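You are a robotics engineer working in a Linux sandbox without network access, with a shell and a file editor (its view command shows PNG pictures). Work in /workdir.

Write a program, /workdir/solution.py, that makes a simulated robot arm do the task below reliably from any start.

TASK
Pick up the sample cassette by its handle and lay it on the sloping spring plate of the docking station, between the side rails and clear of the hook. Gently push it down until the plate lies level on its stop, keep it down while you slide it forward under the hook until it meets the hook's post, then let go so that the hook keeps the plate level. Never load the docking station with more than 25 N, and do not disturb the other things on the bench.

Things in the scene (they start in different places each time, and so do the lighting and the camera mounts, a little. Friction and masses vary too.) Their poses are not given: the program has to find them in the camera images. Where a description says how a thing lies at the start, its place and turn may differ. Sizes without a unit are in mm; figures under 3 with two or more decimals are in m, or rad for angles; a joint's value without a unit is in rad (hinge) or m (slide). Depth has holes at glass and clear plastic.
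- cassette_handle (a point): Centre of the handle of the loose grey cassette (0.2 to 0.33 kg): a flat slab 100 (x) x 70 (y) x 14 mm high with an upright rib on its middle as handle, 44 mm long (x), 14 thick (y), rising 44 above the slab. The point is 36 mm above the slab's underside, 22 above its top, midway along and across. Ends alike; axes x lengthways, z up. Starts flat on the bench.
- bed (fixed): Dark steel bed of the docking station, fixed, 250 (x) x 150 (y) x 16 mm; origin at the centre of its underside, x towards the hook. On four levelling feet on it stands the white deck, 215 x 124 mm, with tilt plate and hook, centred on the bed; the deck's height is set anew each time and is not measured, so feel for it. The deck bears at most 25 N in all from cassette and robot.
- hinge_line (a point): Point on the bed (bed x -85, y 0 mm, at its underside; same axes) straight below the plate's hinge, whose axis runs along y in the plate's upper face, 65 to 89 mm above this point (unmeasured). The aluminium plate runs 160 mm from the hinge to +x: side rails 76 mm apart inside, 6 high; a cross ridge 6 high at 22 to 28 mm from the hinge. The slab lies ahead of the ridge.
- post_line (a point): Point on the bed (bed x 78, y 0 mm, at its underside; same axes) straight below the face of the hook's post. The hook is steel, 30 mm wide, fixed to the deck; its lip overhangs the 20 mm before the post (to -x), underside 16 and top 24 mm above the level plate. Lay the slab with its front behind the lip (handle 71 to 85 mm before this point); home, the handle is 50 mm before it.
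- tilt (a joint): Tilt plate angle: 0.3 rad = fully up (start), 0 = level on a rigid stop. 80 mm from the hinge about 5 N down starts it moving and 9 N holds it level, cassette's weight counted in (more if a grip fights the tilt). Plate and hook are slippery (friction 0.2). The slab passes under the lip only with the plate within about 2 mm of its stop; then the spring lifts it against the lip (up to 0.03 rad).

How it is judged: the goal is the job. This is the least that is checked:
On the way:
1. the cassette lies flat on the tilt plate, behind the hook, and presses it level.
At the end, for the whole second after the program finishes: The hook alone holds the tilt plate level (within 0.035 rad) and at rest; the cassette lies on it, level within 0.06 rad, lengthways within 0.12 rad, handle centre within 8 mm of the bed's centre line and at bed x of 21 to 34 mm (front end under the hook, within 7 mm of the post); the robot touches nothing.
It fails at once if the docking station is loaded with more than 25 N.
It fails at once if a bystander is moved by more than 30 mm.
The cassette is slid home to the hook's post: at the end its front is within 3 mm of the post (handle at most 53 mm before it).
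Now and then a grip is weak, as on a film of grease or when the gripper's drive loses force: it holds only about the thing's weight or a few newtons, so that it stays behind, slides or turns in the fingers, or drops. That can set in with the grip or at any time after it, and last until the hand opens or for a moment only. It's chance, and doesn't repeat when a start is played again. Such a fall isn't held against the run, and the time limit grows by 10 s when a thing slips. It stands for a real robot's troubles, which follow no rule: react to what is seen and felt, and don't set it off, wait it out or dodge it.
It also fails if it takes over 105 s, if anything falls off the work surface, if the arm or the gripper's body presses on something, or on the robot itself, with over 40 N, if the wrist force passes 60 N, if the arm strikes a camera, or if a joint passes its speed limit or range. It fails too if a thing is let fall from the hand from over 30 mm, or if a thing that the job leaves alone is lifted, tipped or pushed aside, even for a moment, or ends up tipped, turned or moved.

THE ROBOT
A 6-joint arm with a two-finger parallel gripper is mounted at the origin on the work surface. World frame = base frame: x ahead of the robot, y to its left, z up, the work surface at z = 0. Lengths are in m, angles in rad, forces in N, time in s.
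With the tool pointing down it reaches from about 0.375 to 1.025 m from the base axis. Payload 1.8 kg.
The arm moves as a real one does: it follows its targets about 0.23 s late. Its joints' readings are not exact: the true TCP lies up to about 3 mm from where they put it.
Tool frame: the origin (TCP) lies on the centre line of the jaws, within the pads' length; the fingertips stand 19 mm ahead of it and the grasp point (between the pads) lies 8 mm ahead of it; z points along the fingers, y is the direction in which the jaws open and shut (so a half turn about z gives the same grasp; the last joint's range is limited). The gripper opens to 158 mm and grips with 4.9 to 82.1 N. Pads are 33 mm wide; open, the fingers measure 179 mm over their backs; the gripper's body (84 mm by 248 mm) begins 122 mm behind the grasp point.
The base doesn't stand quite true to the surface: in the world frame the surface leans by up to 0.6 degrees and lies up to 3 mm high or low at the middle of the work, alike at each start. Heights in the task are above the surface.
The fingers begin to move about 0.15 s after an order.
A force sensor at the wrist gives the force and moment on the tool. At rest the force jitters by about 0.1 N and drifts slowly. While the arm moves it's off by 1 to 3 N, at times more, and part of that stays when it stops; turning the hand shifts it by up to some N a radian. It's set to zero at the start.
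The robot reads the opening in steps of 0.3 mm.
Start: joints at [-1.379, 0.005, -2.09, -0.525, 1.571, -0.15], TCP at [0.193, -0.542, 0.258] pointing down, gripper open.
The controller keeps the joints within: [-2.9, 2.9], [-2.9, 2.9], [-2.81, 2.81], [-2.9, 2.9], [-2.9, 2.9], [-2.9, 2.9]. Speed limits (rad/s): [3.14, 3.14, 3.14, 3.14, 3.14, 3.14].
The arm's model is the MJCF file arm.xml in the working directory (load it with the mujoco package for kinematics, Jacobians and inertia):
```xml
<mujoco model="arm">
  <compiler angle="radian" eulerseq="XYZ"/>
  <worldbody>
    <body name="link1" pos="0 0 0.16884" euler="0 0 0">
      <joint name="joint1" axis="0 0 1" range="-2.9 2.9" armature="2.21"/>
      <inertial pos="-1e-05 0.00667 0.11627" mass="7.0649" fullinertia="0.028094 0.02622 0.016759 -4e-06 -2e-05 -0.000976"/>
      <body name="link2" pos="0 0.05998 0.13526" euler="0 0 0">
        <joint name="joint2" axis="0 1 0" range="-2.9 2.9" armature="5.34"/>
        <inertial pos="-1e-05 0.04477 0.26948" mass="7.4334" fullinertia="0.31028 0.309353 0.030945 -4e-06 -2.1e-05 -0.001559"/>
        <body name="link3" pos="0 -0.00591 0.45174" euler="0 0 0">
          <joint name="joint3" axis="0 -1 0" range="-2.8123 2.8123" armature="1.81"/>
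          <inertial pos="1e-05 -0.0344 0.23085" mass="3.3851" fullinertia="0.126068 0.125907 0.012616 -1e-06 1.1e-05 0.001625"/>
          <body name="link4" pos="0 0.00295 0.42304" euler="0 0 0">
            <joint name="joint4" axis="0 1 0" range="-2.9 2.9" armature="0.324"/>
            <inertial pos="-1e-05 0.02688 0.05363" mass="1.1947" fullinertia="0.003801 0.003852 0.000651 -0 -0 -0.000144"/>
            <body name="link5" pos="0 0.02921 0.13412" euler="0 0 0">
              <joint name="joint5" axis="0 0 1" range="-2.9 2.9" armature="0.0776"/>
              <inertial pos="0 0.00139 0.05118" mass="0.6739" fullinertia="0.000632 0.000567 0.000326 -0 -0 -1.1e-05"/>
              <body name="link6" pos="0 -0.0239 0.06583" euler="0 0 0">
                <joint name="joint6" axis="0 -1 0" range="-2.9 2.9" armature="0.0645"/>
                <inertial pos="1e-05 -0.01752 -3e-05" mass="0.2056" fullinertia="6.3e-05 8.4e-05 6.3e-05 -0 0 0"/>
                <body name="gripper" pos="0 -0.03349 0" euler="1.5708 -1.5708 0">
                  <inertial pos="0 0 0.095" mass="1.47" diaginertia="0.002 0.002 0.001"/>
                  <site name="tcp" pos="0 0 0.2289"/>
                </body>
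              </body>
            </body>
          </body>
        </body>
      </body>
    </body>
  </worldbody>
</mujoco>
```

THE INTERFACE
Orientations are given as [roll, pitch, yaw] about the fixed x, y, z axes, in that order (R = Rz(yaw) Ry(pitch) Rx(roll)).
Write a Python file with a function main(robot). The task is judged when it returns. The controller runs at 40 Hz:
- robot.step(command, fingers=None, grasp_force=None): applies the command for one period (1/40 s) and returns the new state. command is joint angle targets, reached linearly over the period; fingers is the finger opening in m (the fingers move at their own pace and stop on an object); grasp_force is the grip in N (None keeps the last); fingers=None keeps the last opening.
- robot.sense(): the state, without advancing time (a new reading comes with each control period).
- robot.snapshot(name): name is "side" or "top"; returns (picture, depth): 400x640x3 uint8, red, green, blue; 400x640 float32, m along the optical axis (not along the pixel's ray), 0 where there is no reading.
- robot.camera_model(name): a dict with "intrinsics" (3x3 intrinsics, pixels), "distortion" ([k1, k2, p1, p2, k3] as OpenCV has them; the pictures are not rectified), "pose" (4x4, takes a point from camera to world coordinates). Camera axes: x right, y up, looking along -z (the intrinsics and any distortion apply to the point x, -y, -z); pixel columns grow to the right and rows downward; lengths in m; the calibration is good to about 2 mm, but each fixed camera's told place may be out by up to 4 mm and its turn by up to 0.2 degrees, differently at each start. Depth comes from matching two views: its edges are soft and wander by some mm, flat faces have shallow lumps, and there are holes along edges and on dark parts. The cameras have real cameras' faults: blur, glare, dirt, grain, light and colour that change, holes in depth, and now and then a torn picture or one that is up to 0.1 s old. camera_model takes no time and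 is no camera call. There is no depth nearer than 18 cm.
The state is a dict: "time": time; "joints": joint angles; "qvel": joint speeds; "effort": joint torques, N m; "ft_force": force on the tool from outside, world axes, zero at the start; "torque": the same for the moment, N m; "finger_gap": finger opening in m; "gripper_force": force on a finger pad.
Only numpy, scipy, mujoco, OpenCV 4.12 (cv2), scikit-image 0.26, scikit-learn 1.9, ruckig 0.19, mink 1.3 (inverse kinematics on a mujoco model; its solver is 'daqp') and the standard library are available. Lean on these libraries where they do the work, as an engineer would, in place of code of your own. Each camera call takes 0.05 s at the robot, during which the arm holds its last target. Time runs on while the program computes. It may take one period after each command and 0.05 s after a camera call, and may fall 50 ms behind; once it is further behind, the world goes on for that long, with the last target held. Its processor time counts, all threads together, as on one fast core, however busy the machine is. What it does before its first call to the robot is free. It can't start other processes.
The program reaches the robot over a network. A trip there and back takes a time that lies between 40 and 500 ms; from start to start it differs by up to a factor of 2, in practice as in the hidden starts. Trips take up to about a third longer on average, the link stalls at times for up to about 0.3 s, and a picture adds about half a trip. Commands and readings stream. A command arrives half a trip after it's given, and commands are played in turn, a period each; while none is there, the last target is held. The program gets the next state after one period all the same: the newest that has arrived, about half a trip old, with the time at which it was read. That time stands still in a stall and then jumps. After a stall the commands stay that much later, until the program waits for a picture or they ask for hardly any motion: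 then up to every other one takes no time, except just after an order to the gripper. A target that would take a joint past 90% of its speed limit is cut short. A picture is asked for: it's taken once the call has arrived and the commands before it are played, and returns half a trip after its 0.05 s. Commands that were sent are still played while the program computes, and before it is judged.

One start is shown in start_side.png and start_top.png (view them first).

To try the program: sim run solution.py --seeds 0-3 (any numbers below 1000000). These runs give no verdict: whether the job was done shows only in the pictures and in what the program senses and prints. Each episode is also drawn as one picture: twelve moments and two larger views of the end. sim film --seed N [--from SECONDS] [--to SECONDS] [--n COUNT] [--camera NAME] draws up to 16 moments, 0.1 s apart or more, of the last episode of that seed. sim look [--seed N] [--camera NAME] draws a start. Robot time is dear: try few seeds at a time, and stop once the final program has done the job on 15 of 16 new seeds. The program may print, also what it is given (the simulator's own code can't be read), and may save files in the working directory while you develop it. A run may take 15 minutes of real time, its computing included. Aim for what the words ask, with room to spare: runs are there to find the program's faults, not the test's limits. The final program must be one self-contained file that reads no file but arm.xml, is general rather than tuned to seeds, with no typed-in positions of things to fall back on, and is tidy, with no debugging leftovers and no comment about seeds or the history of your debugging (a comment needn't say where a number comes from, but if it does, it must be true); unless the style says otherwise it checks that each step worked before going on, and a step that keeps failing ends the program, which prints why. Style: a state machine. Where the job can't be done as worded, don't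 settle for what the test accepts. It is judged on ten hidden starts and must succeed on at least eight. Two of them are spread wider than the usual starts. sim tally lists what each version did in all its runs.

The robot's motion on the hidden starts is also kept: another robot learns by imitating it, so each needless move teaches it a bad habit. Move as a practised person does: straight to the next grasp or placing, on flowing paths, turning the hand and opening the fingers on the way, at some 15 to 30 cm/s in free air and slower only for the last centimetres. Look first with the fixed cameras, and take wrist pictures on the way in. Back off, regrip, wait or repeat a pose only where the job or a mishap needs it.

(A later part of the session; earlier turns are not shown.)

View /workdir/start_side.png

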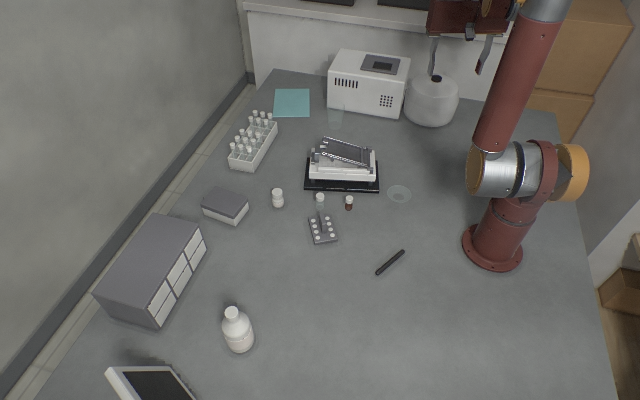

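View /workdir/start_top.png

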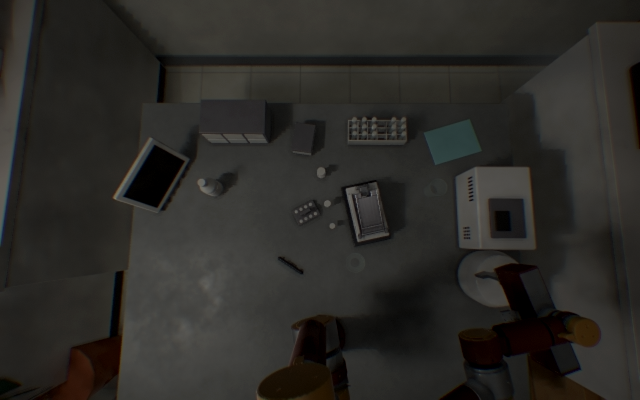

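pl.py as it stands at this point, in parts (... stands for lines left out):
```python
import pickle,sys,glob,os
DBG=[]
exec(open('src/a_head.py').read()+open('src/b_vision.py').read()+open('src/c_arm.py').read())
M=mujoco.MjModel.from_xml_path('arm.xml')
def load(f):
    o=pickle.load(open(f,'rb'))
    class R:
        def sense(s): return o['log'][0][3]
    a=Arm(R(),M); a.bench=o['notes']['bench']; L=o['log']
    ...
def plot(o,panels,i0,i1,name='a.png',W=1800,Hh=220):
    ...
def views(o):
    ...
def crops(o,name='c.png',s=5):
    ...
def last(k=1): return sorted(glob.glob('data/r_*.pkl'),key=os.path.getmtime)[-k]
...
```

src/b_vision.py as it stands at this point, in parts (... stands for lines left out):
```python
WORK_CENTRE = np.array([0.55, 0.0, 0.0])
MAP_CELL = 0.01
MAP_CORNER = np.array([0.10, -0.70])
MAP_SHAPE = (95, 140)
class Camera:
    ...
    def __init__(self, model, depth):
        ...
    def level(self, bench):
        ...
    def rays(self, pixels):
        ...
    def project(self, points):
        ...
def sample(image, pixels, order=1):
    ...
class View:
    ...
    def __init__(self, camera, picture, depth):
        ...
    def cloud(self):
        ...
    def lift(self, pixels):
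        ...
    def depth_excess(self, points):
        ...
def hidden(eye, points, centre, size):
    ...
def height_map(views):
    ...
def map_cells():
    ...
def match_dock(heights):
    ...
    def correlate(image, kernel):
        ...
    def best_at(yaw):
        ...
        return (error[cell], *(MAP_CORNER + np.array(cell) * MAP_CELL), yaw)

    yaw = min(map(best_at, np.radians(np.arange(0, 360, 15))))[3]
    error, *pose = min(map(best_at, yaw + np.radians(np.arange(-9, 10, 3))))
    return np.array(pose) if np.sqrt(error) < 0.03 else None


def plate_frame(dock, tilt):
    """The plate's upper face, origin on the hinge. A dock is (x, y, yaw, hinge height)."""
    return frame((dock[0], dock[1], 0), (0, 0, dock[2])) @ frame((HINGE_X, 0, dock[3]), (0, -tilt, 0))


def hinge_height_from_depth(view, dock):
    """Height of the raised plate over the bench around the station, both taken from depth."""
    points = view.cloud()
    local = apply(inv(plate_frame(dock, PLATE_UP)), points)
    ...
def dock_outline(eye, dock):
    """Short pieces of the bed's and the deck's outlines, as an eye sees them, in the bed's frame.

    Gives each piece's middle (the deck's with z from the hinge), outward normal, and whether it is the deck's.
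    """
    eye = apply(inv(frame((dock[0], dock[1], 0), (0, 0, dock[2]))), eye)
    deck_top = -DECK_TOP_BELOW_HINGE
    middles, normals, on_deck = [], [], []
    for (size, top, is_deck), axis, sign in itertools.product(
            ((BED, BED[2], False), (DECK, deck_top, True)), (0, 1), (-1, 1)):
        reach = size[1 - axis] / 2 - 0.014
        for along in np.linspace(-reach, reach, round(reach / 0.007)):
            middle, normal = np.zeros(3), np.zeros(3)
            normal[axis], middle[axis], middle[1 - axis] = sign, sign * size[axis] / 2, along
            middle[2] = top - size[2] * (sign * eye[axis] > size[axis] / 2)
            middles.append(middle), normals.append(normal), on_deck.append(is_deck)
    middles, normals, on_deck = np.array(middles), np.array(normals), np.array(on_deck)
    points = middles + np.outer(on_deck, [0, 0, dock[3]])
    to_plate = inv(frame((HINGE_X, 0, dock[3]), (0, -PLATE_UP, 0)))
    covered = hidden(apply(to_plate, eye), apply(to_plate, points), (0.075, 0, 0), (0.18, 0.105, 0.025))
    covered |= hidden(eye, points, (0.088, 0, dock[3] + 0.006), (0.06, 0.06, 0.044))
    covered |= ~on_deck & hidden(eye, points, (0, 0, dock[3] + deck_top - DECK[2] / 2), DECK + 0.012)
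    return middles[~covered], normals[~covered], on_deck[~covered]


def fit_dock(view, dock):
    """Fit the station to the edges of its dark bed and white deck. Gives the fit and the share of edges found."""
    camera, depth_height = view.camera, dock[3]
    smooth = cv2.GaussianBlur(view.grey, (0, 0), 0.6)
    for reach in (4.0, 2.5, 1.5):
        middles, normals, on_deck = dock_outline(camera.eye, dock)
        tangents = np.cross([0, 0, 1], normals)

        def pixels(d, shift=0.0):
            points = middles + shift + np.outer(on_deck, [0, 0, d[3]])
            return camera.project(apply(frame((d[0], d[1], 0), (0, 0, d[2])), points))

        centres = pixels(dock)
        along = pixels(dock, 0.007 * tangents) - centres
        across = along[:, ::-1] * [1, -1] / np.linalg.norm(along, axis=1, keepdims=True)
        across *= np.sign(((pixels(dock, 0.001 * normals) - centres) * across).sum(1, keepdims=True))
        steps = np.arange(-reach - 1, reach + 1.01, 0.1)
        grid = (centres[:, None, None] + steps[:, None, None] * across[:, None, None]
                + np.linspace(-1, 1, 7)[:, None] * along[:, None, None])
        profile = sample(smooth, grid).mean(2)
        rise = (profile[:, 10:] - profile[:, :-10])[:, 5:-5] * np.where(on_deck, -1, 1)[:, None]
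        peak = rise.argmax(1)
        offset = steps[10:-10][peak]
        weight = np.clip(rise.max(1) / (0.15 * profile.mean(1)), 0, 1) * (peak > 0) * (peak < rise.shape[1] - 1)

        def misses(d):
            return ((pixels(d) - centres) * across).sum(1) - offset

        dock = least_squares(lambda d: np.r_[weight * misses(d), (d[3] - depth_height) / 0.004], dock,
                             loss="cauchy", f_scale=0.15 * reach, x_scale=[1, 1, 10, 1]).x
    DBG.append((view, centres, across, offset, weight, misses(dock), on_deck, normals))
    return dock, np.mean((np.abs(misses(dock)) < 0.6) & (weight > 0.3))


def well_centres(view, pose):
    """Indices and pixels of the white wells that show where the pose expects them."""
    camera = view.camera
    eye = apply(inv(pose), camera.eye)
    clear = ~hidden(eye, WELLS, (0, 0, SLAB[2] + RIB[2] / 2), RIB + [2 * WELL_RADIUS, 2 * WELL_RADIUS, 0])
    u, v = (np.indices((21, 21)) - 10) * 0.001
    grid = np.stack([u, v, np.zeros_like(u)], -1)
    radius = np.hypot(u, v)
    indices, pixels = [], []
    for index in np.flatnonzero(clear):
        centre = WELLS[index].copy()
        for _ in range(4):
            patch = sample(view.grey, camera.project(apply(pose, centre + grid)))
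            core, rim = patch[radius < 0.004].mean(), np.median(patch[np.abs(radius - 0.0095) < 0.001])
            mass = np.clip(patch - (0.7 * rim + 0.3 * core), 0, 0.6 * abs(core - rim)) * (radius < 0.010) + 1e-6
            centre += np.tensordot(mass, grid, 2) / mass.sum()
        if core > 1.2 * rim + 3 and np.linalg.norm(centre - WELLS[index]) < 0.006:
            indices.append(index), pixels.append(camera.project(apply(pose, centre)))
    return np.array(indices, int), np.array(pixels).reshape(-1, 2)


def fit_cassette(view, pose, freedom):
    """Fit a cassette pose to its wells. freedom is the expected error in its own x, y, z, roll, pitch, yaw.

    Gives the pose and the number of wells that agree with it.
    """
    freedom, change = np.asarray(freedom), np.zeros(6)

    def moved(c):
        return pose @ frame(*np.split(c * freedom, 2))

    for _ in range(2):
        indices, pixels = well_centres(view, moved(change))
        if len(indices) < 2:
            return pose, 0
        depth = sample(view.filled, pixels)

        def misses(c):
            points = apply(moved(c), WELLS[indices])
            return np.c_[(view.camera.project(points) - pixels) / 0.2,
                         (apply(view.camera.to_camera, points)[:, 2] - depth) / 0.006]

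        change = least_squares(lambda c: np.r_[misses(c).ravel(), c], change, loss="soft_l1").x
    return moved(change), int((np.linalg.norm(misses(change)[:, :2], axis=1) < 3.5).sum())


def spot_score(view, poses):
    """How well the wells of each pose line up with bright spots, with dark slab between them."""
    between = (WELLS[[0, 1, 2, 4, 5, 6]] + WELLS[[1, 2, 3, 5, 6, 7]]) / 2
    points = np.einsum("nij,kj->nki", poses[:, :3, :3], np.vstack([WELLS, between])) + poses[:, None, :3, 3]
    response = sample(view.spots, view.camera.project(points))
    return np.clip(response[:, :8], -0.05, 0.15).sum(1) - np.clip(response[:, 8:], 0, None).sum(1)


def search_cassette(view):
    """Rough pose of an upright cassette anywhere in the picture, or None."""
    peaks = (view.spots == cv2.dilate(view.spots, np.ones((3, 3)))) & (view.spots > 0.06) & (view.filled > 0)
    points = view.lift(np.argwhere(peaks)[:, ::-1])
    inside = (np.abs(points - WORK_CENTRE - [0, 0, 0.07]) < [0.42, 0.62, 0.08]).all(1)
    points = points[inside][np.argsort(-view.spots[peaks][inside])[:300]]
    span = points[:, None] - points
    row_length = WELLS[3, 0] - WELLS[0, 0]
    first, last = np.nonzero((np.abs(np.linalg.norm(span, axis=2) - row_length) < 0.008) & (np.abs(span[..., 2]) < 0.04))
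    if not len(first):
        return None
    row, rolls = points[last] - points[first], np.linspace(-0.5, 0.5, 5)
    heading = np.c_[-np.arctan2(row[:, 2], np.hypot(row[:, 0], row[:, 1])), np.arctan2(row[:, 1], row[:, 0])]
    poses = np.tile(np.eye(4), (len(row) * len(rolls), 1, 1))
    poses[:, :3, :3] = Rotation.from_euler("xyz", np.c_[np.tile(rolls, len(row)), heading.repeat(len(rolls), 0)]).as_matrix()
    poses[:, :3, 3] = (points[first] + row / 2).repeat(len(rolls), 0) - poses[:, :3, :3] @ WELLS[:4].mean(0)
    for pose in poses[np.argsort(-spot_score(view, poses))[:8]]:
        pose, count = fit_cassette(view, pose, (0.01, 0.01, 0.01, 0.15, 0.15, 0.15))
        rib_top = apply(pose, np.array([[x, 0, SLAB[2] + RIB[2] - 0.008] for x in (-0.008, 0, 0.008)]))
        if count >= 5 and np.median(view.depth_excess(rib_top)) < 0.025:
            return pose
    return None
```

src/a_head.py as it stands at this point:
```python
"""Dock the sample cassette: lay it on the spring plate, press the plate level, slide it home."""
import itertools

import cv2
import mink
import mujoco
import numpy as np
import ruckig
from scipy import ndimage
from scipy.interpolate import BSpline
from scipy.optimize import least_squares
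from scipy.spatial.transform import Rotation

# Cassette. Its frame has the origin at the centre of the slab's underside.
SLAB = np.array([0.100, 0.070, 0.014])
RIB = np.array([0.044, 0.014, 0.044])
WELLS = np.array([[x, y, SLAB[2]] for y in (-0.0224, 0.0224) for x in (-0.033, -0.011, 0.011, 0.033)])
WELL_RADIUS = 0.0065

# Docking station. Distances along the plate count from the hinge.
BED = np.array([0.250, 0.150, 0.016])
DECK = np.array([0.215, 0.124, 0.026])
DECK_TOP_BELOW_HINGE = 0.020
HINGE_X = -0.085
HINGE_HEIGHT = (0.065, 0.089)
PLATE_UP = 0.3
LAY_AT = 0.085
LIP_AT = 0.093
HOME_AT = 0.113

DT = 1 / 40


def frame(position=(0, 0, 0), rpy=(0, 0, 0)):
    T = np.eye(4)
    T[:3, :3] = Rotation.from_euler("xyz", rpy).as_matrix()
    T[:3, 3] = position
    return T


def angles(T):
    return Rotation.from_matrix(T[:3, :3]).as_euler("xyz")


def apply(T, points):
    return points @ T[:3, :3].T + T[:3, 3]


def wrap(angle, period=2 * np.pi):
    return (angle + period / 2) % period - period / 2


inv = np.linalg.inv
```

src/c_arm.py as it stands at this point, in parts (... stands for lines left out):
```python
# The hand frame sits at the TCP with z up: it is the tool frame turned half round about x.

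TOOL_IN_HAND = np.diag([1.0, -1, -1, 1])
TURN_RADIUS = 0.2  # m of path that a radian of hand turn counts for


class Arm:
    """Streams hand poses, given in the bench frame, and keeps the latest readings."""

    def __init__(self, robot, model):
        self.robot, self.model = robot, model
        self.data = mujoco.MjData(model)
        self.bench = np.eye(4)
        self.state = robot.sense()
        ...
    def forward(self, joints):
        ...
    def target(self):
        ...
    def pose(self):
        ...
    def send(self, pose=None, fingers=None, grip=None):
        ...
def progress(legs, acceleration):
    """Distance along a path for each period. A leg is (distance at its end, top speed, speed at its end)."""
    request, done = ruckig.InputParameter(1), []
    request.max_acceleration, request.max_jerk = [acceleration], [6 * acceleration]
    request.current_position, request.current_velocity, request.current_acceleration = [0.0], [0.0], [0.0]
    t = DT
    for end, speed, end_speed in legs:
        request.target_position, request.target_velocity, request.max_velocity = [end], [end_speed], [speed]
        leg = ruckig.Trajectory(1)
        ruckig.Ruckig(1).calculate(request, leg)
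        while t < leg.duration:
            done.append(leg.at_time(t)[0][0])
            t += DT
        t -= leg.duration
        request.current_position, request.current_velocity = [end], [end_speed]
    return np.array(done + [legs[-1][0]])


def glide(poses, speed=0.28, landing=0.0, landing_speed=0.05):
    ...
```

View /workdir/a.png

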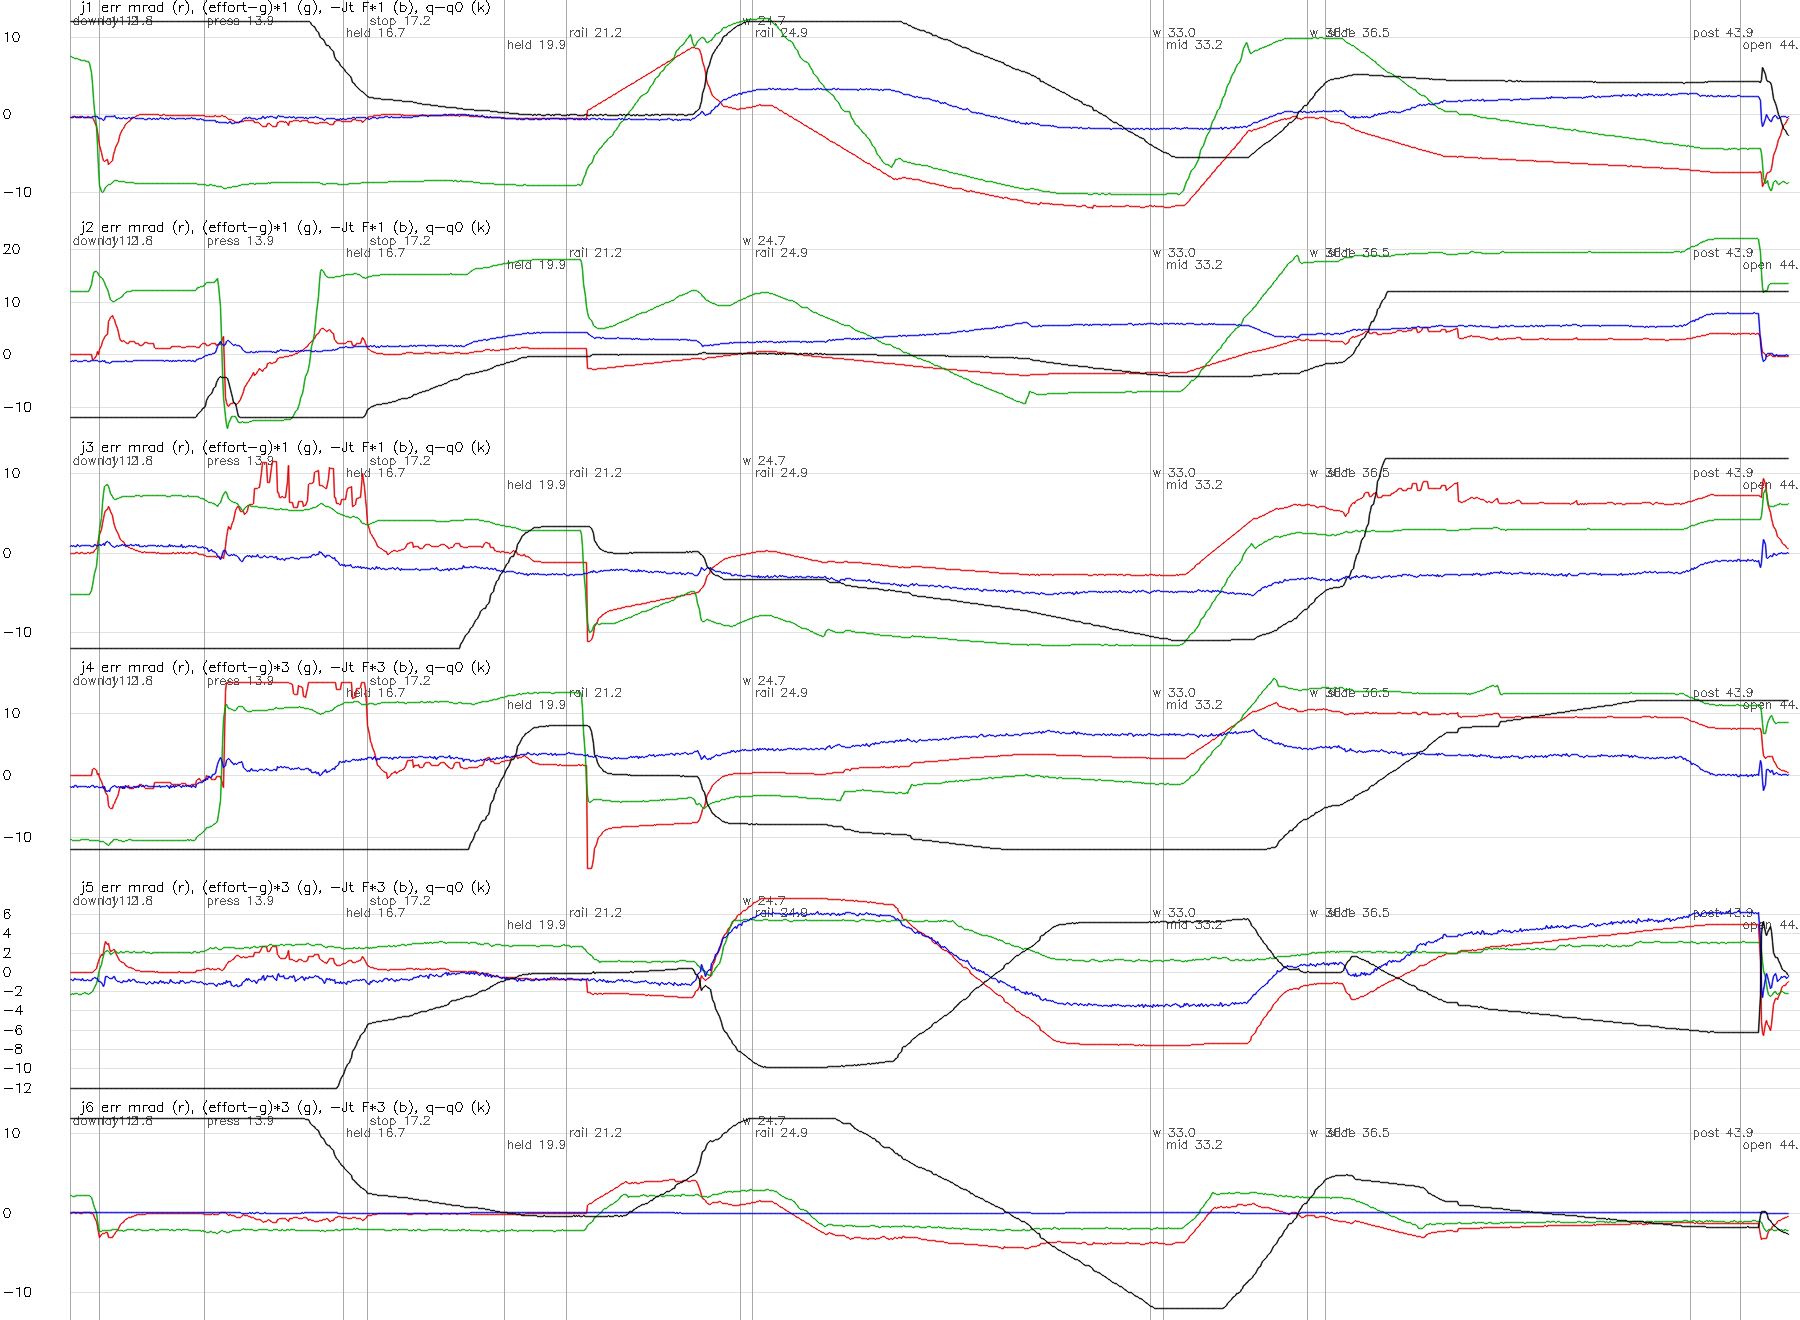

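```bash
cd /workdir; python - <<'E'
s=open('src/b_vision.py').read()
s=s.replace("    DBG.append((view, centres, across, offset, weight, misses(dock), on_deck, normals))\n","")
s=s.replace('''def well_centres(view, pose):
    """Indices and pixels of the white wells that show where the pose expects them."""
    camera = view.camera
    eye = apply(inv(pose), camera.eye)
    clear = ~hidden(eye, WELLS, (0, 0, SLAB[2] + RIB[2] / 2), RIB + [2 * WELL_RADIUS, 2 * WELL_RADIUS, 0])
''','''def wells_in_sight(camera, pose, hand=None):
    """Which wells neither the handle nor the hand hides from a camera."""
    rim = np.array([2 * WELL_RADIUS, 2 * WELL_RADIUS, 0])
    clear = ~hidden(apply(inv(pose), camera.eye), WELLS, (0, 0, SLAB[2] + RIB[2] / 2), RIB + rim)
    if hand is not None:
        eye, wells = apply(inv(hand), camera.eye), apply(inv(hand) @ pose, WELLS)
        clear &= ~hidden(eye, wells, *FINGERS_BOX) & ~hidden(eye, wells, BODY_BOX[0], BODY_BOX[1] + rim)
    return clear


def well_centres(view, pose, hand):
    """Indices and pixels of the white wells that show where the pose expects them."""
    camera = view.camera
    clear = wells_in_sight(camera, pose, hand) & (np.abs(view.depth_excess(apply(pose, WELLS))) < 0.04)
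''')
s=s.replace("def fit_cassette(view, pose, freedom):","def fit_cassette(view, pose, freedom, hand=None):").replace("well_centres(view, moved(change))","well_centres(view, moved(change), hand)")
s=s.replace('''def search_cassette(view):''','''def best_of(view, pose, xs, ys):
    """The shift of a pose, in its own plane, that best fits the picture, and its score."""
    poses = np.tile(pose, (len(xs) * len(ys), 1, 1))
    poses[:, :3, 3] = apply(pose, np.array(list(itertools.product(xs, ys, [0]))))
    scores = spot_score(view, poses)
    return poses[scores.argmax()], scores.max()


def search_cassette(view):''')
s=s.replace('''def plate_frame(dock, tilt):
    """The plate's upper face, origin on the hinge. A dock is (x, y, yaw, hinge height)."""
    return frame((dock[0], dock[1], 0), (0, 0, dock[2])) @ frame((HINGE_X, 0, dock[3]), (0, -tilt, 0))
''','''def bed_frame(dock):
    """A dock is (x, y, yaw, hinge height)."""
    return frame((dock[0], dock[1], 0), (0, 0, dock[2]))


def plate_frame(dock, tilt):
    """The plate's upper face, with the origin on the hinge."""
    return bed_frame(dock) @ frame((HINGE_X, 0, dock[3]), (0, -tilt, 0))
''')
s=s.replace("inv(frame((dock[0], dock[1], 0), (0, 0, dock[2])))","inv(bed_frame(dock))").replace("apply(frame((d[0], d[1], 0), (0, 0, d[2])), points)","apply(bed_frame(d), points)")
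open('src/b_vision.py','w').write(s)

s=open('src/a_head.py').read()
s=s.replace("import itertools\n","import collections\nimport itertools\n")
s=s.replace('''WELL_RADIUS = 0.0065
''','''WELL_RADIUS = 0.0065
FRONT = SLAB[0] / 2
TYPICAL_WEIGHT = 2.6
''')
s=s.replace('''LAY_AT = 0.085
LIP_AT = 0.093
HOME_AT = 0.113

DT = 1 / 40
''','''PLATE_LATCHED = 0.02
RAIL_HEIGHT = 0.006
RIDGE_AT = 0.078  # handle when the slab's rear touches the ridge
LAY_AT = 0.085  # handle midway between ridge and lip
HOME_AT = 0.113  # handle when the slab's front touches the post

# Hand. Its frame sits at the TCP with z up: the tool frame turned half round about x.
TOOL_IN_HAND = np.diag([1.0, -1, -1, 1])
FINGERS_BOX = np.array([(0, 0, 0.048), (0.052, 0.034, 0.133)])  # centre, size
BODY_BOX = np.array([(0, 0, 0.169), (0.084, 0.248, 0.110)])
SENSOR_HEIGHT = 0.229

DT = 1 / 40
''')
open('src/a_head.py','w').write(s)
E
cat > src/c_arm.py <<'E'


# ---------------------------------------------------------------- motion

TURN_RADIUS = 0.2  # path length that a radian of hand turn counts for
INNER_REACH = 0.42


class Arm:
    """Streams hand poses, given in the bench frame, and keeps the latest readings."""

    def __init__(self, robot, model):
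        self.robot, self.model = robot, model
        self.data = mujoco.MjData(model)
        self.bench = np.eye(4)
        self.state = robot.sense()
        self.wrenches = collections.deque([np.zeros(6)] * 36, maxlen=36)
        self.stale = 0
        self.solver = mink.Configuration(model, self.state["joints"])
        self.task = mink.FrameTask("tcp", "site", position_cost=1.0, orientation_cost=0.3)
        self.limits = [mink.ConfigurationLimit(model)]

    def forward(self, joints):
        self.data.qpos[:] = joints
        mujoco.mj_kinematics(self.model, self.data)
        tool = np.eye(4)
        tool[:3, :3], tool[:3, 3] = self.data.site_xmat[0].reshape(3, 3), self.data.site_xpos[0]
        return inv(self.bench) @ tool @ TOOL_IN_HAND

    @property
    def target(self):
        return self.forward(self.solver.q)

    @property
    def pose(self):
        return self.forward(self.state["joints"])

    @property
    def stalled(self):
        return self.stale >= 3

    def wrench(self, count=3):
        """Force and moment at the wrist, averaged over the latest readings."""
        return np.mean(list(self.wrenches)[-count:], axis=0)

    def force_step(self):
        """How far the force has moved from where it stood some tenths of a second ago."""
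        return (self.wrench() - np.median(list(self.wrenches)[:-12], axis=0))[:3]

    def take(self, state):
        self.stale = 0 if state["time"] > self.state["time"] else self.stale + 1
        self.state = state
        if not self.stale:
            self.wrenches.append((np.array([state["ft_force"], state["torque"]]) @ self.bench[:3, :3]).ravel())

    def send(self, pose=None, fingers=None):
        if pose is not None:
            self.task.set_target(mink.SE3.from_matrix(self.bench @ pose @ TOOL_IN_HAND))
            for _ in range(2):
                velocity = mink.solve_ik(self.solver, [self.task], DT, "daqp", damping=1e-6, limits=self.limits)
                self.solver.integrate_inplace(velocity, DT)
        self.take(self.robot.step(self.solver.q, fingers=fingers, grasp_force=GRIP_FORCE))

    def wait(self, seconds, until=lambda: False, fingers=None):
        """Hold still; tell whether the condition came true in time."""
        for _ in range(round(seconds / DT)):
            self.send(fingers=fingers)
            if until():
                return True
        return False

    def feel(self, pose):
        """One step of a move that ends by touch; it is held back while no readings come in."""
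        self.wait(1.0 * self.stalled, until=lambda: not self.stalled)
        self.send(pose)

    def glide(self, waypoints, speed=0.28, landing=0.0, fingers=None, unless=lambda: False):
        """Follow a smooth curve to the last waypoint. Brakes and gives False if `unless` comes true."""
        curve, length = smooth_curve([self.target] + waypoints)
        legs = [(length - landing, speed, 0.05)] if 0 < 2 * landing < length else []
        distances = progress(legs + [(length, 0.05 if landing else speed, 0.0)], 0.6)
        for index, distance in enumerate(distances):
            self.send(curve(distance), fingers)
            if unless():
                ticks = index + np.linspace(1, 0, 12).cumsum()
                for braking in np.interp(ticks, np.arange(len(distances)), distances):
                    self.send(curve(braking))
                return False
        return True


def progress(legs, acceleration):
    """Distance along a path for each period. A leg is (distance at its end, top speed, speed at its end)."""
    request, distances, t = ruckig.InputParameter(1), [], DT
    request.max_acceleration, request.max_jerk = [acceleration], [6 * acceleration]
    request.current_position, request.current_velocity, request.current_acceleration = [0.0], [0.0], [0.0]
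    for end, speed, end_speed in legs:
        request.target_position, request.target_velocity, request.max_velocity = [end], [end_speed], [speed]
        leg = ruckig.Trajectory(1)
        ruckig.Ruckig(1).calculate(request, leg)
        while t < leg.duration:
            distances.append(leg.at_time(t)[0][0])
            t += DT
        t -= leg.duration
        request.current_position, request.current_velocity = [end], [end_speed]
    return np.array(distances + [legs[-1][0]])


def approach(fast_part, speed, creep, total, acceleration=0.1):
    """Distances for a move that covers its first part briskly and the rest at a creep."""
    legs = [(fast_part, speed, creep)] if fast_part > 0.001 else []
    return progress(legs + [(total, creep, 0.0)], acceleration)


def heading(pose):
    """A hand pose's yaw, counted the way round that the last joint can turn."""
    azimuth = np.arctan2(pose[1, 3], pose[0, 3])
    return azimuth + wrap(angles(pose)[2] - azimuth)


def smooth_curve(poses):
    """Pose as a function of distance, from the first pose to the last with those between as guides; and the length."""
    knots = np.array([np.r_[pose[:3, 3], angles(pose)[:2], heading(pose)] for pose in poses])
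    degree = min(2, len(knots) - 1)
    spline = BSpline(np.r_[[0] * degree, np.linspace(0, 1, len(knots) - degree + 1), [1] * degree], knots, degree)
    u = np.linspace(0, 1, 1000)
    steps = np.diff(spline(u), axis=0) * np.repeat([1, TURN_RADIUS], 3)
    distance = np.r_[0, np.linalg.norm(steps, axis=1).cumsum()]
    return lambda s: frame(*np.split(spline(np.interp(s, distance, u)), 2)), distance[-1]


def raised(pose, by):
    return pose @ frame((0, 0, by))


def at_height(pose, z):
    return frame((pose[0, 3], pose[1, 3], z), angles(pose))


def round_the_base(start, end):
    """A guide pose, if one is needed to keep the way between two poses out of the arm's inner limit."""
    a, b = start[:3, 3], end[:3, 3]
    share = -(a[:2] @ (b - a)[:2]) / max((b - a)[:2] @ (b - a)[:2], 1e-9)
    nearest = a + share * (b - a)
    radius = np.hypot(*nearest[:2])
    if not 0.1 < share < 0.9 or radius > INNER_REACH:
        return []
    nearest[:2] *= (INNER_REACH + 0.3 * (INNER_REACH - radius)) / radius
    return [frame(nearest, (0, 0, heading(start) + share * (heading(end) - heading(start))))]
E
cat > src/d_task.py <<'E'


# ---------------------------------------------------------------- the task

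CAMERAS = ("side", "top")
GRIP_FORCE = 50.0
GRIP_HEIGHT = 0.041  # TCP above the slab's underside
OPENING = 0.045
TRAVEL_HEIGHT = 0.22
HOVER = 0.035  # slab above the plate while it is lined up

# The slab is kept a hair nose down on the plate, so that it presses far from the hinge, where little force is needed.
NOSE_DOWN_LAYING = 0.02
NOSE_DOWN_PRESSING = 0.012
HOLD_DOWN_LOAD = 9.0
LOAD_LIMIT = 18.0

TRIES = 4
TIME_LIMIT = 100.0


class GiveUp(Exception):
    pass


class Docking:
    """The state machine. Each state is a method that returns the next state, or None when the job is done.

    survey > pick > carry > align > lay > press > slide > let_go > check
    A cassette that has shifted in the hand is set down and found anew (put_down, find); one that is lost is found
    anew; one that is not home when it is let go is gripped again where it lies (regrip).
    """

    def __init__(self, robot, model):
        self.robot, self.arm = robot, Arm(robot, model)
        self.failures = collections.Counter()
        self.cameras, self.dock_seen = {}, {}
        self.heights = None
        self.parked = None  # hand pose from which both cameras see the whole bench
        self.dock = None  # where the station is for the arm; refined by sight of the held cassette and by touch
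        self.cassette = self.bench_spot = None
        self.hold = None  # hand in the cassette's frame
        self.tare = np.zeros(6)
        self.tilt, self.along, self.nose_down = PLATE_UP, LAY_AT, NOSE_DOWN_LAYING
        self.hold_down, self.stop_height, self.post_felt = HOLD_DOWN_LOAD, 0.0, False

    def run(self):
        state = self.survey
        while state is not None:
            if self.arm.state["time"] > TIME_LIMIT:
                raise GiveUp(f"out of time before {state.__name__}")
            state = state()

    def failed(self, step, why, next_state):
        self.failures[step] += 1
        if self.failures[step] >= TRIES:
            raise GiveUp(f"{step} keeps failing: {why}")
        print(f"{self.arm.state['time']:.1f} s, {step}: {why}")
        return next_state

    # ------------------------------------------------------------ helpers

    def look(self, name):
        view = View(self.cameras[name], *self.robot.snapshot(name))
        self.arm.take(self.robot.sense())
        return view

    def empty(self):
        return self.arm.state["finger_gap"] < RIB[1] - 0.004

    def weak(self):
        return self.arm.state["gripper_force"] < 0.6 * GRIP_FORCE

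    def bumped(self):
        return np.linalg.norm(self.arm.force_step()) > 12

    def close_hand(self):
        """Grip the handle; tell whether the grip is sound."""
        self.arm.wait(1.5, until=lambda: not self.weak() or self.empty(), fingers=0.0)
        self.arm.wait(0.2, until=lambda: abs(self.arm.state["finger_gap"] - RIB[1]) < 0.001)
        return not self.weak() and abs(self.arm.state["finger_gap"] - RIB[1]) < 0.002

    def open_hand(self):
        if not self.arm.wait(2.0, until=lambda: self.arm.state["finger_gap"] > 2 * RIB[1], fingers=OPENING):
            raise GiveUp("the hand does not open")

    def on_plate(self, tilt, along, nose_down=0.0, lift=0.0, aside=0.0):
        """Hand pose that puts the slab's front edge on the plate, or `lift` above it."""
        front_edge = plate_frame(self.dock, tilt) @ frame((along + FRONT, aside, lift), (0, nose_down, 0))
        return front_edge @ frame((-FRONT, 0, 0)) @ self.hold

    def front_edge(self, tilt):
        """Where the joints' readings put the slab's front edge, in the plate's frame."""
        return apply(inv(plate_frame(self.dock, tilt)) @ self.arm.pose @ inv(self.hold), np.array([FRONT, 0, 0]))

    def load(self, tilt):
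        """The station's force on the cassette, in the plate's axes."""
        return (self.arm.wrench() - self.tare)[:3] @ plate_frame(self.dock, tilt)[:3, :3]

    def shift_dock(self, by):
        """Move the station's estimate by a vector given in the raised plate's axes."""
        self.dock[[0, 1, 3]] += plate_frame(self.dock, PLATE_UP)[:3, :3] @ by

    def way_to(self, goal, straight):
        """Waypoints over the things on the bench to a pose that is entered along its own z axis."""
        start = self.arm.target
        entry = raised(goal, straight)
        if np.hypot(*(start - goal)[:2, 3]) < 0.06:
            return [raised(goal, min(straight, max(start[2, 3] - goal[2, 3], 0) / 2)), goal]
        above = at_height(raised(goal, straight + 0.02), max(TRAVEL_HEIGHT, entry[2, 3] + 0.02))
        climb = [at_height(start, TRAVEL_HEIGHT)] if start[2, 3] < TRAVEL_HEIGHT - 0.03 else []
        return climb + round_the_base(at_height(start, max(start[2, 3], TRAVEL_HEIGHT)), above) + [above, entry, goal]

    def find_cassette(self, views):
        """The cassette's pose from all views that show it, or None."""
        rough = next((pose for pose in map(search_cassette, reversed(views)) if pose is not None), None)
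        if rough is None:
            return None
        on_bench = rough[2, 3] < 0.008 and rough[2, 2] > np.cos(0.2)
        freedom = (0.01, 0.01, 0, 0, 0, 0.1) if on_bench else (0.01, 0.01, 0.01, 0.15, 0.15, 0.1)
        if on_bench:
            rough = frame((rough[0, 3], rough[1, 3], 0), (0, 0, angles(rough)[2]))
        shifts = np.arange(-0.008, 0.0081, 0.002)
        fits = [fit_cassette(view, best_of(view, rough, shifts, shifts)[0], freedom) for view in views]
        changes = [inv(rough) @ pose for pose, count in fits if count >= 4] or [np.eye(4)]
        return rough @ frame(np.mean([c[:3, 3] for c in changes], 0), np.mean([angles(c) for c in changes], 0))

    def choose_grip(self):
        """Of the two like ends take the one that needs less turning; grip higher if the body must clear something."""
        flipped = frame(rpy=(0, 0, np.pi))
        bed = bed_frame(self.dock)
        twist = lambda pose: abs(heading(pose) - np.arctan2(pose[1, 3], pose[0, 3]))
        turn = min((np.eye(4), flipped), key=lambda t: twist(bed @ t))

        def turning(cassette):
            yaw = heading(cassette @ turn)
            return (abs(yaw - heading(self.arm.target)) + 1.5 * abs(yaw - heading(bed @ turn))
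                    + 100 * (twist(cassette @ turn) > 2.6))

        self.cassette = min((self.cassette, self.cassette @ flipped), key=turning)
        around = (map_cells() - self.cassette[:2, 3]) @ self.cassette[:2, :2]
        tallest = self.heights[(np.abs(around) < BODY_BOX[1, :2] / 2 + 0.02).all(-1)].max(initial=0)
        body_bottom = self.cassette[2, 3] + GRIP_HEIGHT + BODY_BOX[0, 2] - BODY_BOX[1, 2] / 2
        self.hold = frame((0, 0, GRIP_HEIGHT + np.clip(tallest + 0.012 - body_bottom, 0, 0.012))) @ turn

    def held_offset(self, name):
        """How far a camera sees the held cassette from where it should be, relative to the station.

        Gives x and y in the plate's axes and the cassette's turn between the fingers, or None.
        """
        as_seen = bed_frame(self.dock_seen[name]) @ inv(bed_frame(self.dock))
        if wells_in_sight(self.cameras[name], self.arm.target @ inv(self.hold), self.arm.target).sum() < 2:
            return None
        view = self.look(name)
        hand = as_seen @ self.arm.pose
        expected = hand @ inv(self.hold)
        shifts = np.arange(-0.012, 0.0121, 0.002)
        rough = best_of(view, expected, shifts, shifts)[0]
        pose, count = fit_cassette(view, rough, (0.01, 0.01, 0, 0, 0.003, 0.003), hand)
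        loose, loose_count = fit_cassette(view, rough, (0.01, 0.01, 0.005, 0, 0.1, 0.003), hand)
        NOTE('held', name, count, (inv(expected) @ pose)[:2, 3] * 1e3, loose_count, (inv(expected) @ loose)[:3, 3] * 1e3, angles(inv(expected) @ loose)[1])
        if count < 2:
            return None
        turn = angles(inv(expected) @ loose)[1] if name == "side" and loose_count >= 3 else 0.0
        return np.r_[(inv(expected) @ pose)[:2, 3], turn]

    def seat(self, name):
        """The plate's tilt and the handle's distance from the hinge, if a camera sees the cassette on the plate."""
        view, dock = self.look(name), self.dock_seen[name]
        xs, ys = np.arange(RIDGE_AT - 0.004, HOME_AT + 0.004, 0.002), np.arange(-0.004, 0.0041, 0.002)
        guesses = [(tilt, *best_of(view, plate_frame(dock, tilt), xs, ys)) for tilt in (PLATE_LATCHED, PLATE_UP)]
        tilt, rough, _ = max(guesses, key=lambda guess: guess[2])
        pose, count = fit_cassette(view, rough, (0.01, 0.01, 0.001, 0.005, 0.005, 0.03))
        x, y, _ = (inv(plate_frame(dock, tilt)) @ pose)[:3, 3]
        NOTE('seat', name, tilt, count, x * 1e3, y * 1e3)
        return (tilt, x) if count >= 4 and abs(y) < 0.006 else None

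    # ------------------------------------------------------------ states

    def survey(self):
        """Find the bench, the station and the cassette with both cameras."""
        pictures = {name: self.robot.snapshot(name) for name in CAMERAS}
        self.cameras = {name: Camera(self.robot.camera_model(name), pictures[name][1]) for name in CAMERAS}
        lean = np.mean([camera.lean for camera in self.cameras.values()], axis=0)
        self.arm.bench = frame(WORK_CENTRE, lean) @ frame(-WORK_CENTRE)
        self.parked = self.arm.target
        for camera in self.cameras.values():
            camera.level(self.arm.bench)
        views = [View(self.cameras[name], *pictures[name]) for name in CAMERAS]

        self.heights = height_map(views)
        rough = match_dock(self.heights)
        if rough is None:
            return self.failed("survey", "the station is not to be seen", self.survey)
        rough = np.r_[rough, np.mean(HINGE_HEIGHT)]
        rough[3] = np.nanmean([hinge_height_from_depth(view, rough) for view in views])
        (side, side_share), (top, top_share) = [fit_dock(view, rough) for view in views]
        NOTE('dock', side * 1e3, top * 1e3, side_share, top_share, rough[3] * 1e3)
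        if min(side_share, top_share) < 0.5 or np.any(np.abs(side - top)[:3] > [0.014, 0.014, 0.025]):
            return self.failed("survey", "the cameras disagree about the station", self.survey)
        top[3] = side[3]  # the side camera sees the deck's height far better
        self.dock_seen, self.dock = {"side": side, "top": top}, (side + top) / 2

        self.cassette = self.bench_spot = self.find_cassette(views)
        if self.cassette is None:
            return self.failed("survey", "the cassette is not to be seen", self.survey)
        return self.pick

    def pick(self):
        """Reach for the handle and grip it."""
        self.choose_grip()
        NOTE('pick', self.cassette[:3, 3] * 1e3, angles(self.cassette), self.hold[2, 3])
        way = self.way_to(self.cassette @ self.hold, 0.07)
        if not self.arm.glide(way, landing=0.02, fingers=OPENING, unless=self.bumped):
            return self.failed("pick", "the hand ran into something", self.back_away)
        if self.close_hand():
            return self.carry
        if self.weak() and not self.empty():
            self.open_hand()
            if self.close_hand():
                return self.failed("pick", "the grip was weak and had to be renewed", self.carry)
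        return self.failed("pick", "no sound grip on the handle", self.back_away)

    def carry(self):
        """Lift the cassette and bring it over the plate, sloping as the plate does."""
        start = self.arm.target

        def weak_lift():
            return self.weak() and np.linalg.norm((self.arm.target - start)[:3, 3]) < 0.11

        way = [raised(start, 0.05)] + self.way_to(self.on_plate(PLATE_UP, LAY_AT, NOSE_DOWN_LAYING, HOVER), 0.015)
        arrived = self.arm.glide(way, unless=lambda: self.empty() or weak_lift() or self.bumped())
        self.arm.wait(0.3, until=self.empty)
        if self.empty():
            return self.failed("carry", "the cassette is gone from the hand", self.back_away)
        return self.align if arrived else self.failed("carry", "the grip is weak or was knocked", self.put_down)

    def align(self):
        """See the held cassette against the station, which cancels the errors of cameras, arm and grip."""
        for _ in range(2):
            offsets = np.array([offset for offset in map(self.held_offset, CAMERAS) if offset is not None])
            if self.empty():
                return self.failed("carry", "the cassette is gone from the hand", self.back_away)
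            if len(offsets) and (np.abs(offsets) < [0.012, 0.011, 0.05]).all() and np.ptp(offsets[:, :2], axis=0).max() < 0.005:
                self.shift_dock(-np.r_[offsets[:, :2].mean(0), 0])
                self.arm.wait(0.15)
                self.tare = self.arm.wrench(6)
                return self.lay
        return self.failed("align", "the cassette has shifted in the hand", self.put_down)

    def lay(self):
        """Lower the slab between the rails until the plate is felt."""
        normal = plate_frame(self.dock, PLATE_UP)[:3, 2]
        target = inv(self.on_plate(PLATE_UP, LAY_AT, NOSE_DOWN_LAYING)) @ self.arm.target
        x, y, start = apply(inv(plate_frame(self.dock, PLATE_UP)) @ self.arm.target @ inv(self.hold), np.array([FRONT, 0, 0]))
        for travel in approach(start - RAIL_HEIGHT, 0.06, 0.005, start + 0.009, acceleration=0.2):
            astray = np.clip(1 - travel / max(start - 2 * RAIL_HEIGHT, 0.001), 0, 1)
            lift = start - travel
            self.arm.feel(self.on_plate(PLATE_UP, LAY_AT + astray * (x - FRONT - LAY_AT), NOSE_DOWN_LAYING, lift, astray * y))
            if self.empty():
                return self.failed("lay", "the cassette is gone from the hand", self.let_go)
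            touch = self.front_edge(PLATE_UP)[2]
            near = touch < 2 * RAIL_HEIGHT
            if (near and self.arm.force_step() @ normal > 1.8) or self.load(PLATE_UP)[2] > 4.5:
                break
        else:
            return self.failed("lay", "the plate was not felt", self.let_go)
        NOTE('touch', touch * 1e3, lift * 1e3)
        if touch > 0.6 * RAIL_HEIGHT:
            return self.clear_rail
        self.shift_dock([0, 0, touch])
        sunk = (touch - lift) / (LAY_AT + FRONT)
        self.tilt, self.along, self.nose_down = PLATE_UP - sunk, LAY_AT, NOSE_DOWN_LAYING - sunk
        return self.press

    def clear_rail(self):
        """The slab touched early. If it leans on a rail, lift it off and move away from that side."""
        self.arm.wait(0.8)
        force, moment = np.split(self.arm.wrench(12) - self.tare, 2)
        slab = self.arm.pose @ inv(self.hold)
        moment = moment + np.cross(raised(self.arm.pose, SENSOR_HEIGHT)[:3, 3] - slab[:3, 3], force)
        load = force @ slab[:3, 2]
        if load < 1.5:
            return self.failed("lay", "a touch turned out to be none", self.lay)
        side = moment @ slab[:3, 0] / load
        NOTE('rail', load, side)
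        if abs(side) < 0.012:
            return self.failed("lay", "the cassette has slid down in the hand", self.let_go)
        self.arm.glide([raised(self.arm.target, 0.012)], speed=0.05)
        self.shift_dock([0, -np.sign(side) * 0.0035, 0])
        return self.failed("lay", "the slab came down on a rail", self.lay)

    def press(self):
        """Swing down with the plate about its hinge until the stop is felt."""
        tilt, along, nose_down = self.tilt, self.along, self.nose_down
        goal = along if tilt < PLATE_UP / 2 else LAY_AT
        lever, near = goal + FRONT, 0.0025
        spring = TYPICAL_WEIGHT
        for travel in approach(tilt * lever - near, 0.025, 0.0018, tilt * lever + 0.006, acceleration=0.05):
            blend = min(travel / 0.012, 1)
            self.tilt = tilt - travel / lever
            self.along = along + blend * (goal - along)
            self.nose_down = nose_down + blend * (NOSE_DOWN_PRESSING - nose_down)
            self.arm.feel(self.on_plate(self.tilt, self.along, self.nose_down))
            load, height = self.load(max(self.tilt, 0)), self.front_edge(0)[2]
            if self.weak():
                return self.failed("press", "the grip is weak", self.let_go)
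            if np.linalg.norm(load) > LOAD_LIMIT:
                return self.failed("press", "the plate resists too much", self.let_go)
            if height > near + 0.001:
                spring += 0.2 * (load[2] - spring)
            elif load[2] > np.clip(spring + 2.5, 8, 13):
                NOTE('stop', height * 1e3, spring, load)
                self.stop_height, self.hold_down = height, np.clip(spring + 3.5, HOLD_DOWN_LOAD, 12)
                return self.slide
            elif height < -0.003:
                break
        return self.failed("press", "the stop was not felt; the handle slides in the fingers", self.let_go)

    def slide(self):
        """Slide forward under the lip, keeping the plate on its stop, until the post is felt."""
        start, level = self.arm.target, plate_frame(self.dock, 0)[:3, :3]
        to_go = HOME_AT - self.along
        yielded = np.zeros(3)
        for travel in approach(to_go - 0.003, 0.010, 0.0015, to_go + 0.010, acceleration=0.03):
            load, (x, _, height) = self.load(0), self.front_edge(0) - [FRONT, 0, self.stop_height]
            excess = load[2] - self.hold_down
            if excess < 0 or height < 0.0003:
                yielded[2] += DT * 0.00015 * np.clip(excess, -4, 10)
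            yielded[1] += DT * 0.0003 * (load[1] - np.clip(load[1], -2, 2))
            self.arm.feel(frame(level @ (yielded + [travel, 0, 0])) @ start)
            if self.weak():
                return self.failed("slide", "the grip is weak", self.let_go)
            if height < -0.002 or x > HOME_AT + 0.0045:
                break
            push = -self.arm.force_step() @ level[:, 0]
            if x > HOME_AT - 0.004 and (push > 1.8 or -load[0] > 7):
                NOTE('post', x * 1e3, height * 1e3, yielded * 1e3, load)
                self.post_felt = True
                return self.let_go
            if -load[0] > 8 or np.linalg.norm(load) > LOAD_LIMIT:
                return self.failed("slide", "the slab is blocked short of the post", self.let_go)
        return self.failed("slide", "the post was not felt; the handle slides in the fingers", self.let_go)

    def let_go(self):
        """Open the hand and withdraw; slowly at first if the plate may follow the fingertips up."""
        self.open_hand()
        if not self.post_felt:
            self.arm.glide([raised(self.arm.target, 0.04)], speed=0.04)
        self.arm.glide([raised(self.arm.target, 0.11 if self.post_felt else 0.07)])
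        self.arm.wait(0.2)
        return self.check

    def check(self):
        """See whether the hook holds the plate with the cassette home."""
        post_felt, self.post_felt = self.post_felt, False
        seat = self.seat("side") or self.seat("top")
        if seat is None:
            return self.failed("check", "the cassette is not seen on the plate", self.find)
        self.tilt, self.along = seat
        if self.tilt == PLATE_LATCHED and self.along > HOME_AT - (0.003 if post_felt else 0.001):
            print(f"{self.arm.state['time']:.1f} s: the cassette is home and the hook holds the plate")
            return None
        return self.failed("check", "the cassette is on the plate but not home", self.regrip)

    def regrip(self):
        """Grip the cassette again where it lies on the plate."""
        self.nose_down = 0.0
        way = self.way_to(self.on_plate(self.tilt, self.along), 0.05)
        if not self.arm.glide(way, landing=0.02, fingers=OPENING, unless=self.bumped):
            return self.failed("regrip", "the hand ran into something", self.let_go)
        self.arm.wait(0.6)
        self.tare = self.arm.wrench(4) - [0, 0, TYPICAL_WEIGHT, 0, 0, 0]
        if not self.close_hand():
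            return self.failed("regrip", "no sound grip on the handle", self.let_go)
        return self.press

    def put_down(self):
        """Set the cassette back on the bench, feeling for it, as it may hang low in the fingers."""
        goal = self.bench_spot @ self.hold
        goal = min((goal, goal @ frame(rpy=(0, 0, np.pi))), key=lambda pose: abs(heading(pose) - heading(self.arm.target)))
        if self.arm.glide(self.way_to(raised(goal, 0.04), 0.06), landing=0.01, unless=self.empty):
            self.arm.wait(0.5)
            for travel in approach(0, 0.008, 0.008, 0.04):
                self.arm.feel(raised(goal, 0.04 - travel))
                if self.arm.force_step()[2] > 2.5 or self.empty():
                    break
        return self.back_away

    def back_away(self):
        """Open the hand and raise it clear of the cassette."""
        self.open_hand()
        rise = TRAVEL_HEIGHT - 0.04 - self.arm.target[2, 3]
        if rise > 0.01:
            self.arm.glide([raised(self.arm.target, rise)])
        self.arm.wait(0.3)
        return self.find

    def find(self):
        """Find the cassette after a mishap, moving the arm out of the cameras' way if need be."""
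        self.cassette = self.find_cassette([self.look(name) for name in CAMERAS])
        if self.cassette is not None:
            return self.pick
        if np.linalg.norm((self.arm.target - self.parked)[:3, 3]) > 0.01:
            start = at_height(self.arm.target, self.parked[2, 3])
            self.arm.glide([start] + round_the_base(start, self.parked) + [self.parked])
        return self.failed("find", "no upright cassette is to be seen", self.find)


ARM_MODEL = mujoco.MjModel.from_xml_path("arm.xml")


def main(robot):
    try:
        Docking(robot, ARM_MODEL).run()
    except GiveUp as reason:
        print(f"Stopped: {reason}")
E
sed -i '/target = inv(self.on_plate(PLATE_UP, LAY_AT, NOSE_DOWN_LAYING)) @ self.arm.target/d' src/d_task.py
cat > src/dev.py <<'E'

np.set_printoptions(precision=2,suppress=True,linewidth=200)
def NOTE(*a): print('  ',*[round(float(x),3) if isinstance(x,(float,np.floating)) else x for x in a])
def main(robot):
    r=Rec(robot); job=Docking(r,ARM_MODEL); r.job=job
    state=job.survey
    try:
        while state is not None:
            r.tag=state.__name__; r.times=getattr(r,'times',[])+['%s@%.1f'%(r.tag,job.arm.state['time'])]
            if job.arm.state['time']>TIME_LIMIT: break
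            if 'HOOK' in globals(): HOOK(job,r)
            state=state()
            if job.dock is not None: r.notes.update(bench=job.arm.bench,dock=job.dock.copy(),F=job.dock_seen,hold=job.hold,tare=job.tare)
    except GiveUp as e: print('Stopped',e)
    finally:
        print(' '.join(r.times))
        if r.log:
            L=[np.linalg.norm(l[3]['ft_force']-job.tare[:3]) for l in r.log if l[0] in('lay','press','slide','let_go','clear_rail')]
            print('peak load',round(max(L+[0]),1))
        r.save()
E
cat > mk.sh <<'E'
cat src/a_head.py src/b_vision.py src/c_arm.py src/d_task.py | grep -v '^ *NOTE(' > solution.py
cat src/a_head.py src/b_vision.py src/c_arm.py src/d_task.py src/rec.py src/dev.py $1 > dev.py
E
sed -i "s/+open('src\/c_arm.py').read())/+open('src\/c_arm.py').read()+open('src\/d_task.py').read())/" pl.py
sh mk.sh; sim run dev.py --seeds 1,2
```

```text
seed 1: ran (25.85 s, 0.33 s of it while the program computed)
  peaks (forces smoothed over 0.04 s; joint_speed as a share of its limit): {'wrist_N': 13.49, 'joint_speed': 0.36}
  printed:
       dock [451.05 257.7  223.09  78.03] [445.07 259.14 225.67  78.11] 0.961 0.709 78.069
       pick [564.3  -89.25   0.  ] [0.   0.   0.94] 0.041
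       held side 5 [-2.43  4.57] 5 [-2.56  3.99 -0.81] -0.005
       held top 2 [-2.06  2.43] 2 [-2.71  2.98 -1.84] 0.023
       touch 0.404 -2.655
       stop -0.676 4.869 [-1.54 -0.01  8.09]
       post 113.537 -0.348 [0.   0.   0.46] [-3.18 -0.27 11.19]
       seat side 0.02 5 112.183 2.13
    24.4 s: the cassette is home and the hook holds the plate
    survey@0.0 pick@0.0 carry@5.6 align@8.6 lay@9.7 press@12.3 slide@16.9 let_go@22.3 check@24.0
    peak load 16.1
    saved data/r_351367_13.pkl
seed 2: ran (29.5 s, 0.29 s of it while the program computed)
  peaks (forces smoothed over 0.04 s; joint_speed as a share of its limit): {'wrist_N': 11.77, 'joint_speed': 0.24}
  printed:
       dock [ 530.29 -277.13 6079.06   69.48] [ 529.43 -280.21 6075.79   69.58] 0.979 0.945 69.729
       pick [557.47 141.94   0.  ] [0.   0.   0.06] 0.041
       held side 5 [-1.38  5.24] 5 [-0.85  3.69 -1.36] -0.018
       touch 7.153 3.72
       rail 6.236 -0.024
    12.2 s, lay: the slab came down on a rail
       touch 4.566 15.715
    13.0 s, lay: a touch turned out to be none
       touch 1.277 -1.11
       stop -2.229 4.859 [-1.16  1.53  8.16]
       post 112.208 -0.459 [0.   0.   0.73] [-3.29  0.38 10.99]
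       seat side 0.02 5 110.623 2.607
    28.1 s: the cassette is home and the hook holds the plate
    survey@0.0 pick@0.0 carry@5.9 align@9.0 lay@9.5 clear_rail@10.9 lay@12.2 clear_rail@12.2 lay@13.0 press@15.0 slide@20.5 let_go@26.0 check@27.8
    peak load 14.9
    saved data/r_360853_14.pkl
seed 1 drawn, picture: /workdir/pics/film_13_1.png
seed 2 drawn, picture: /workdir/pics/film_13_2.png
2 run
```

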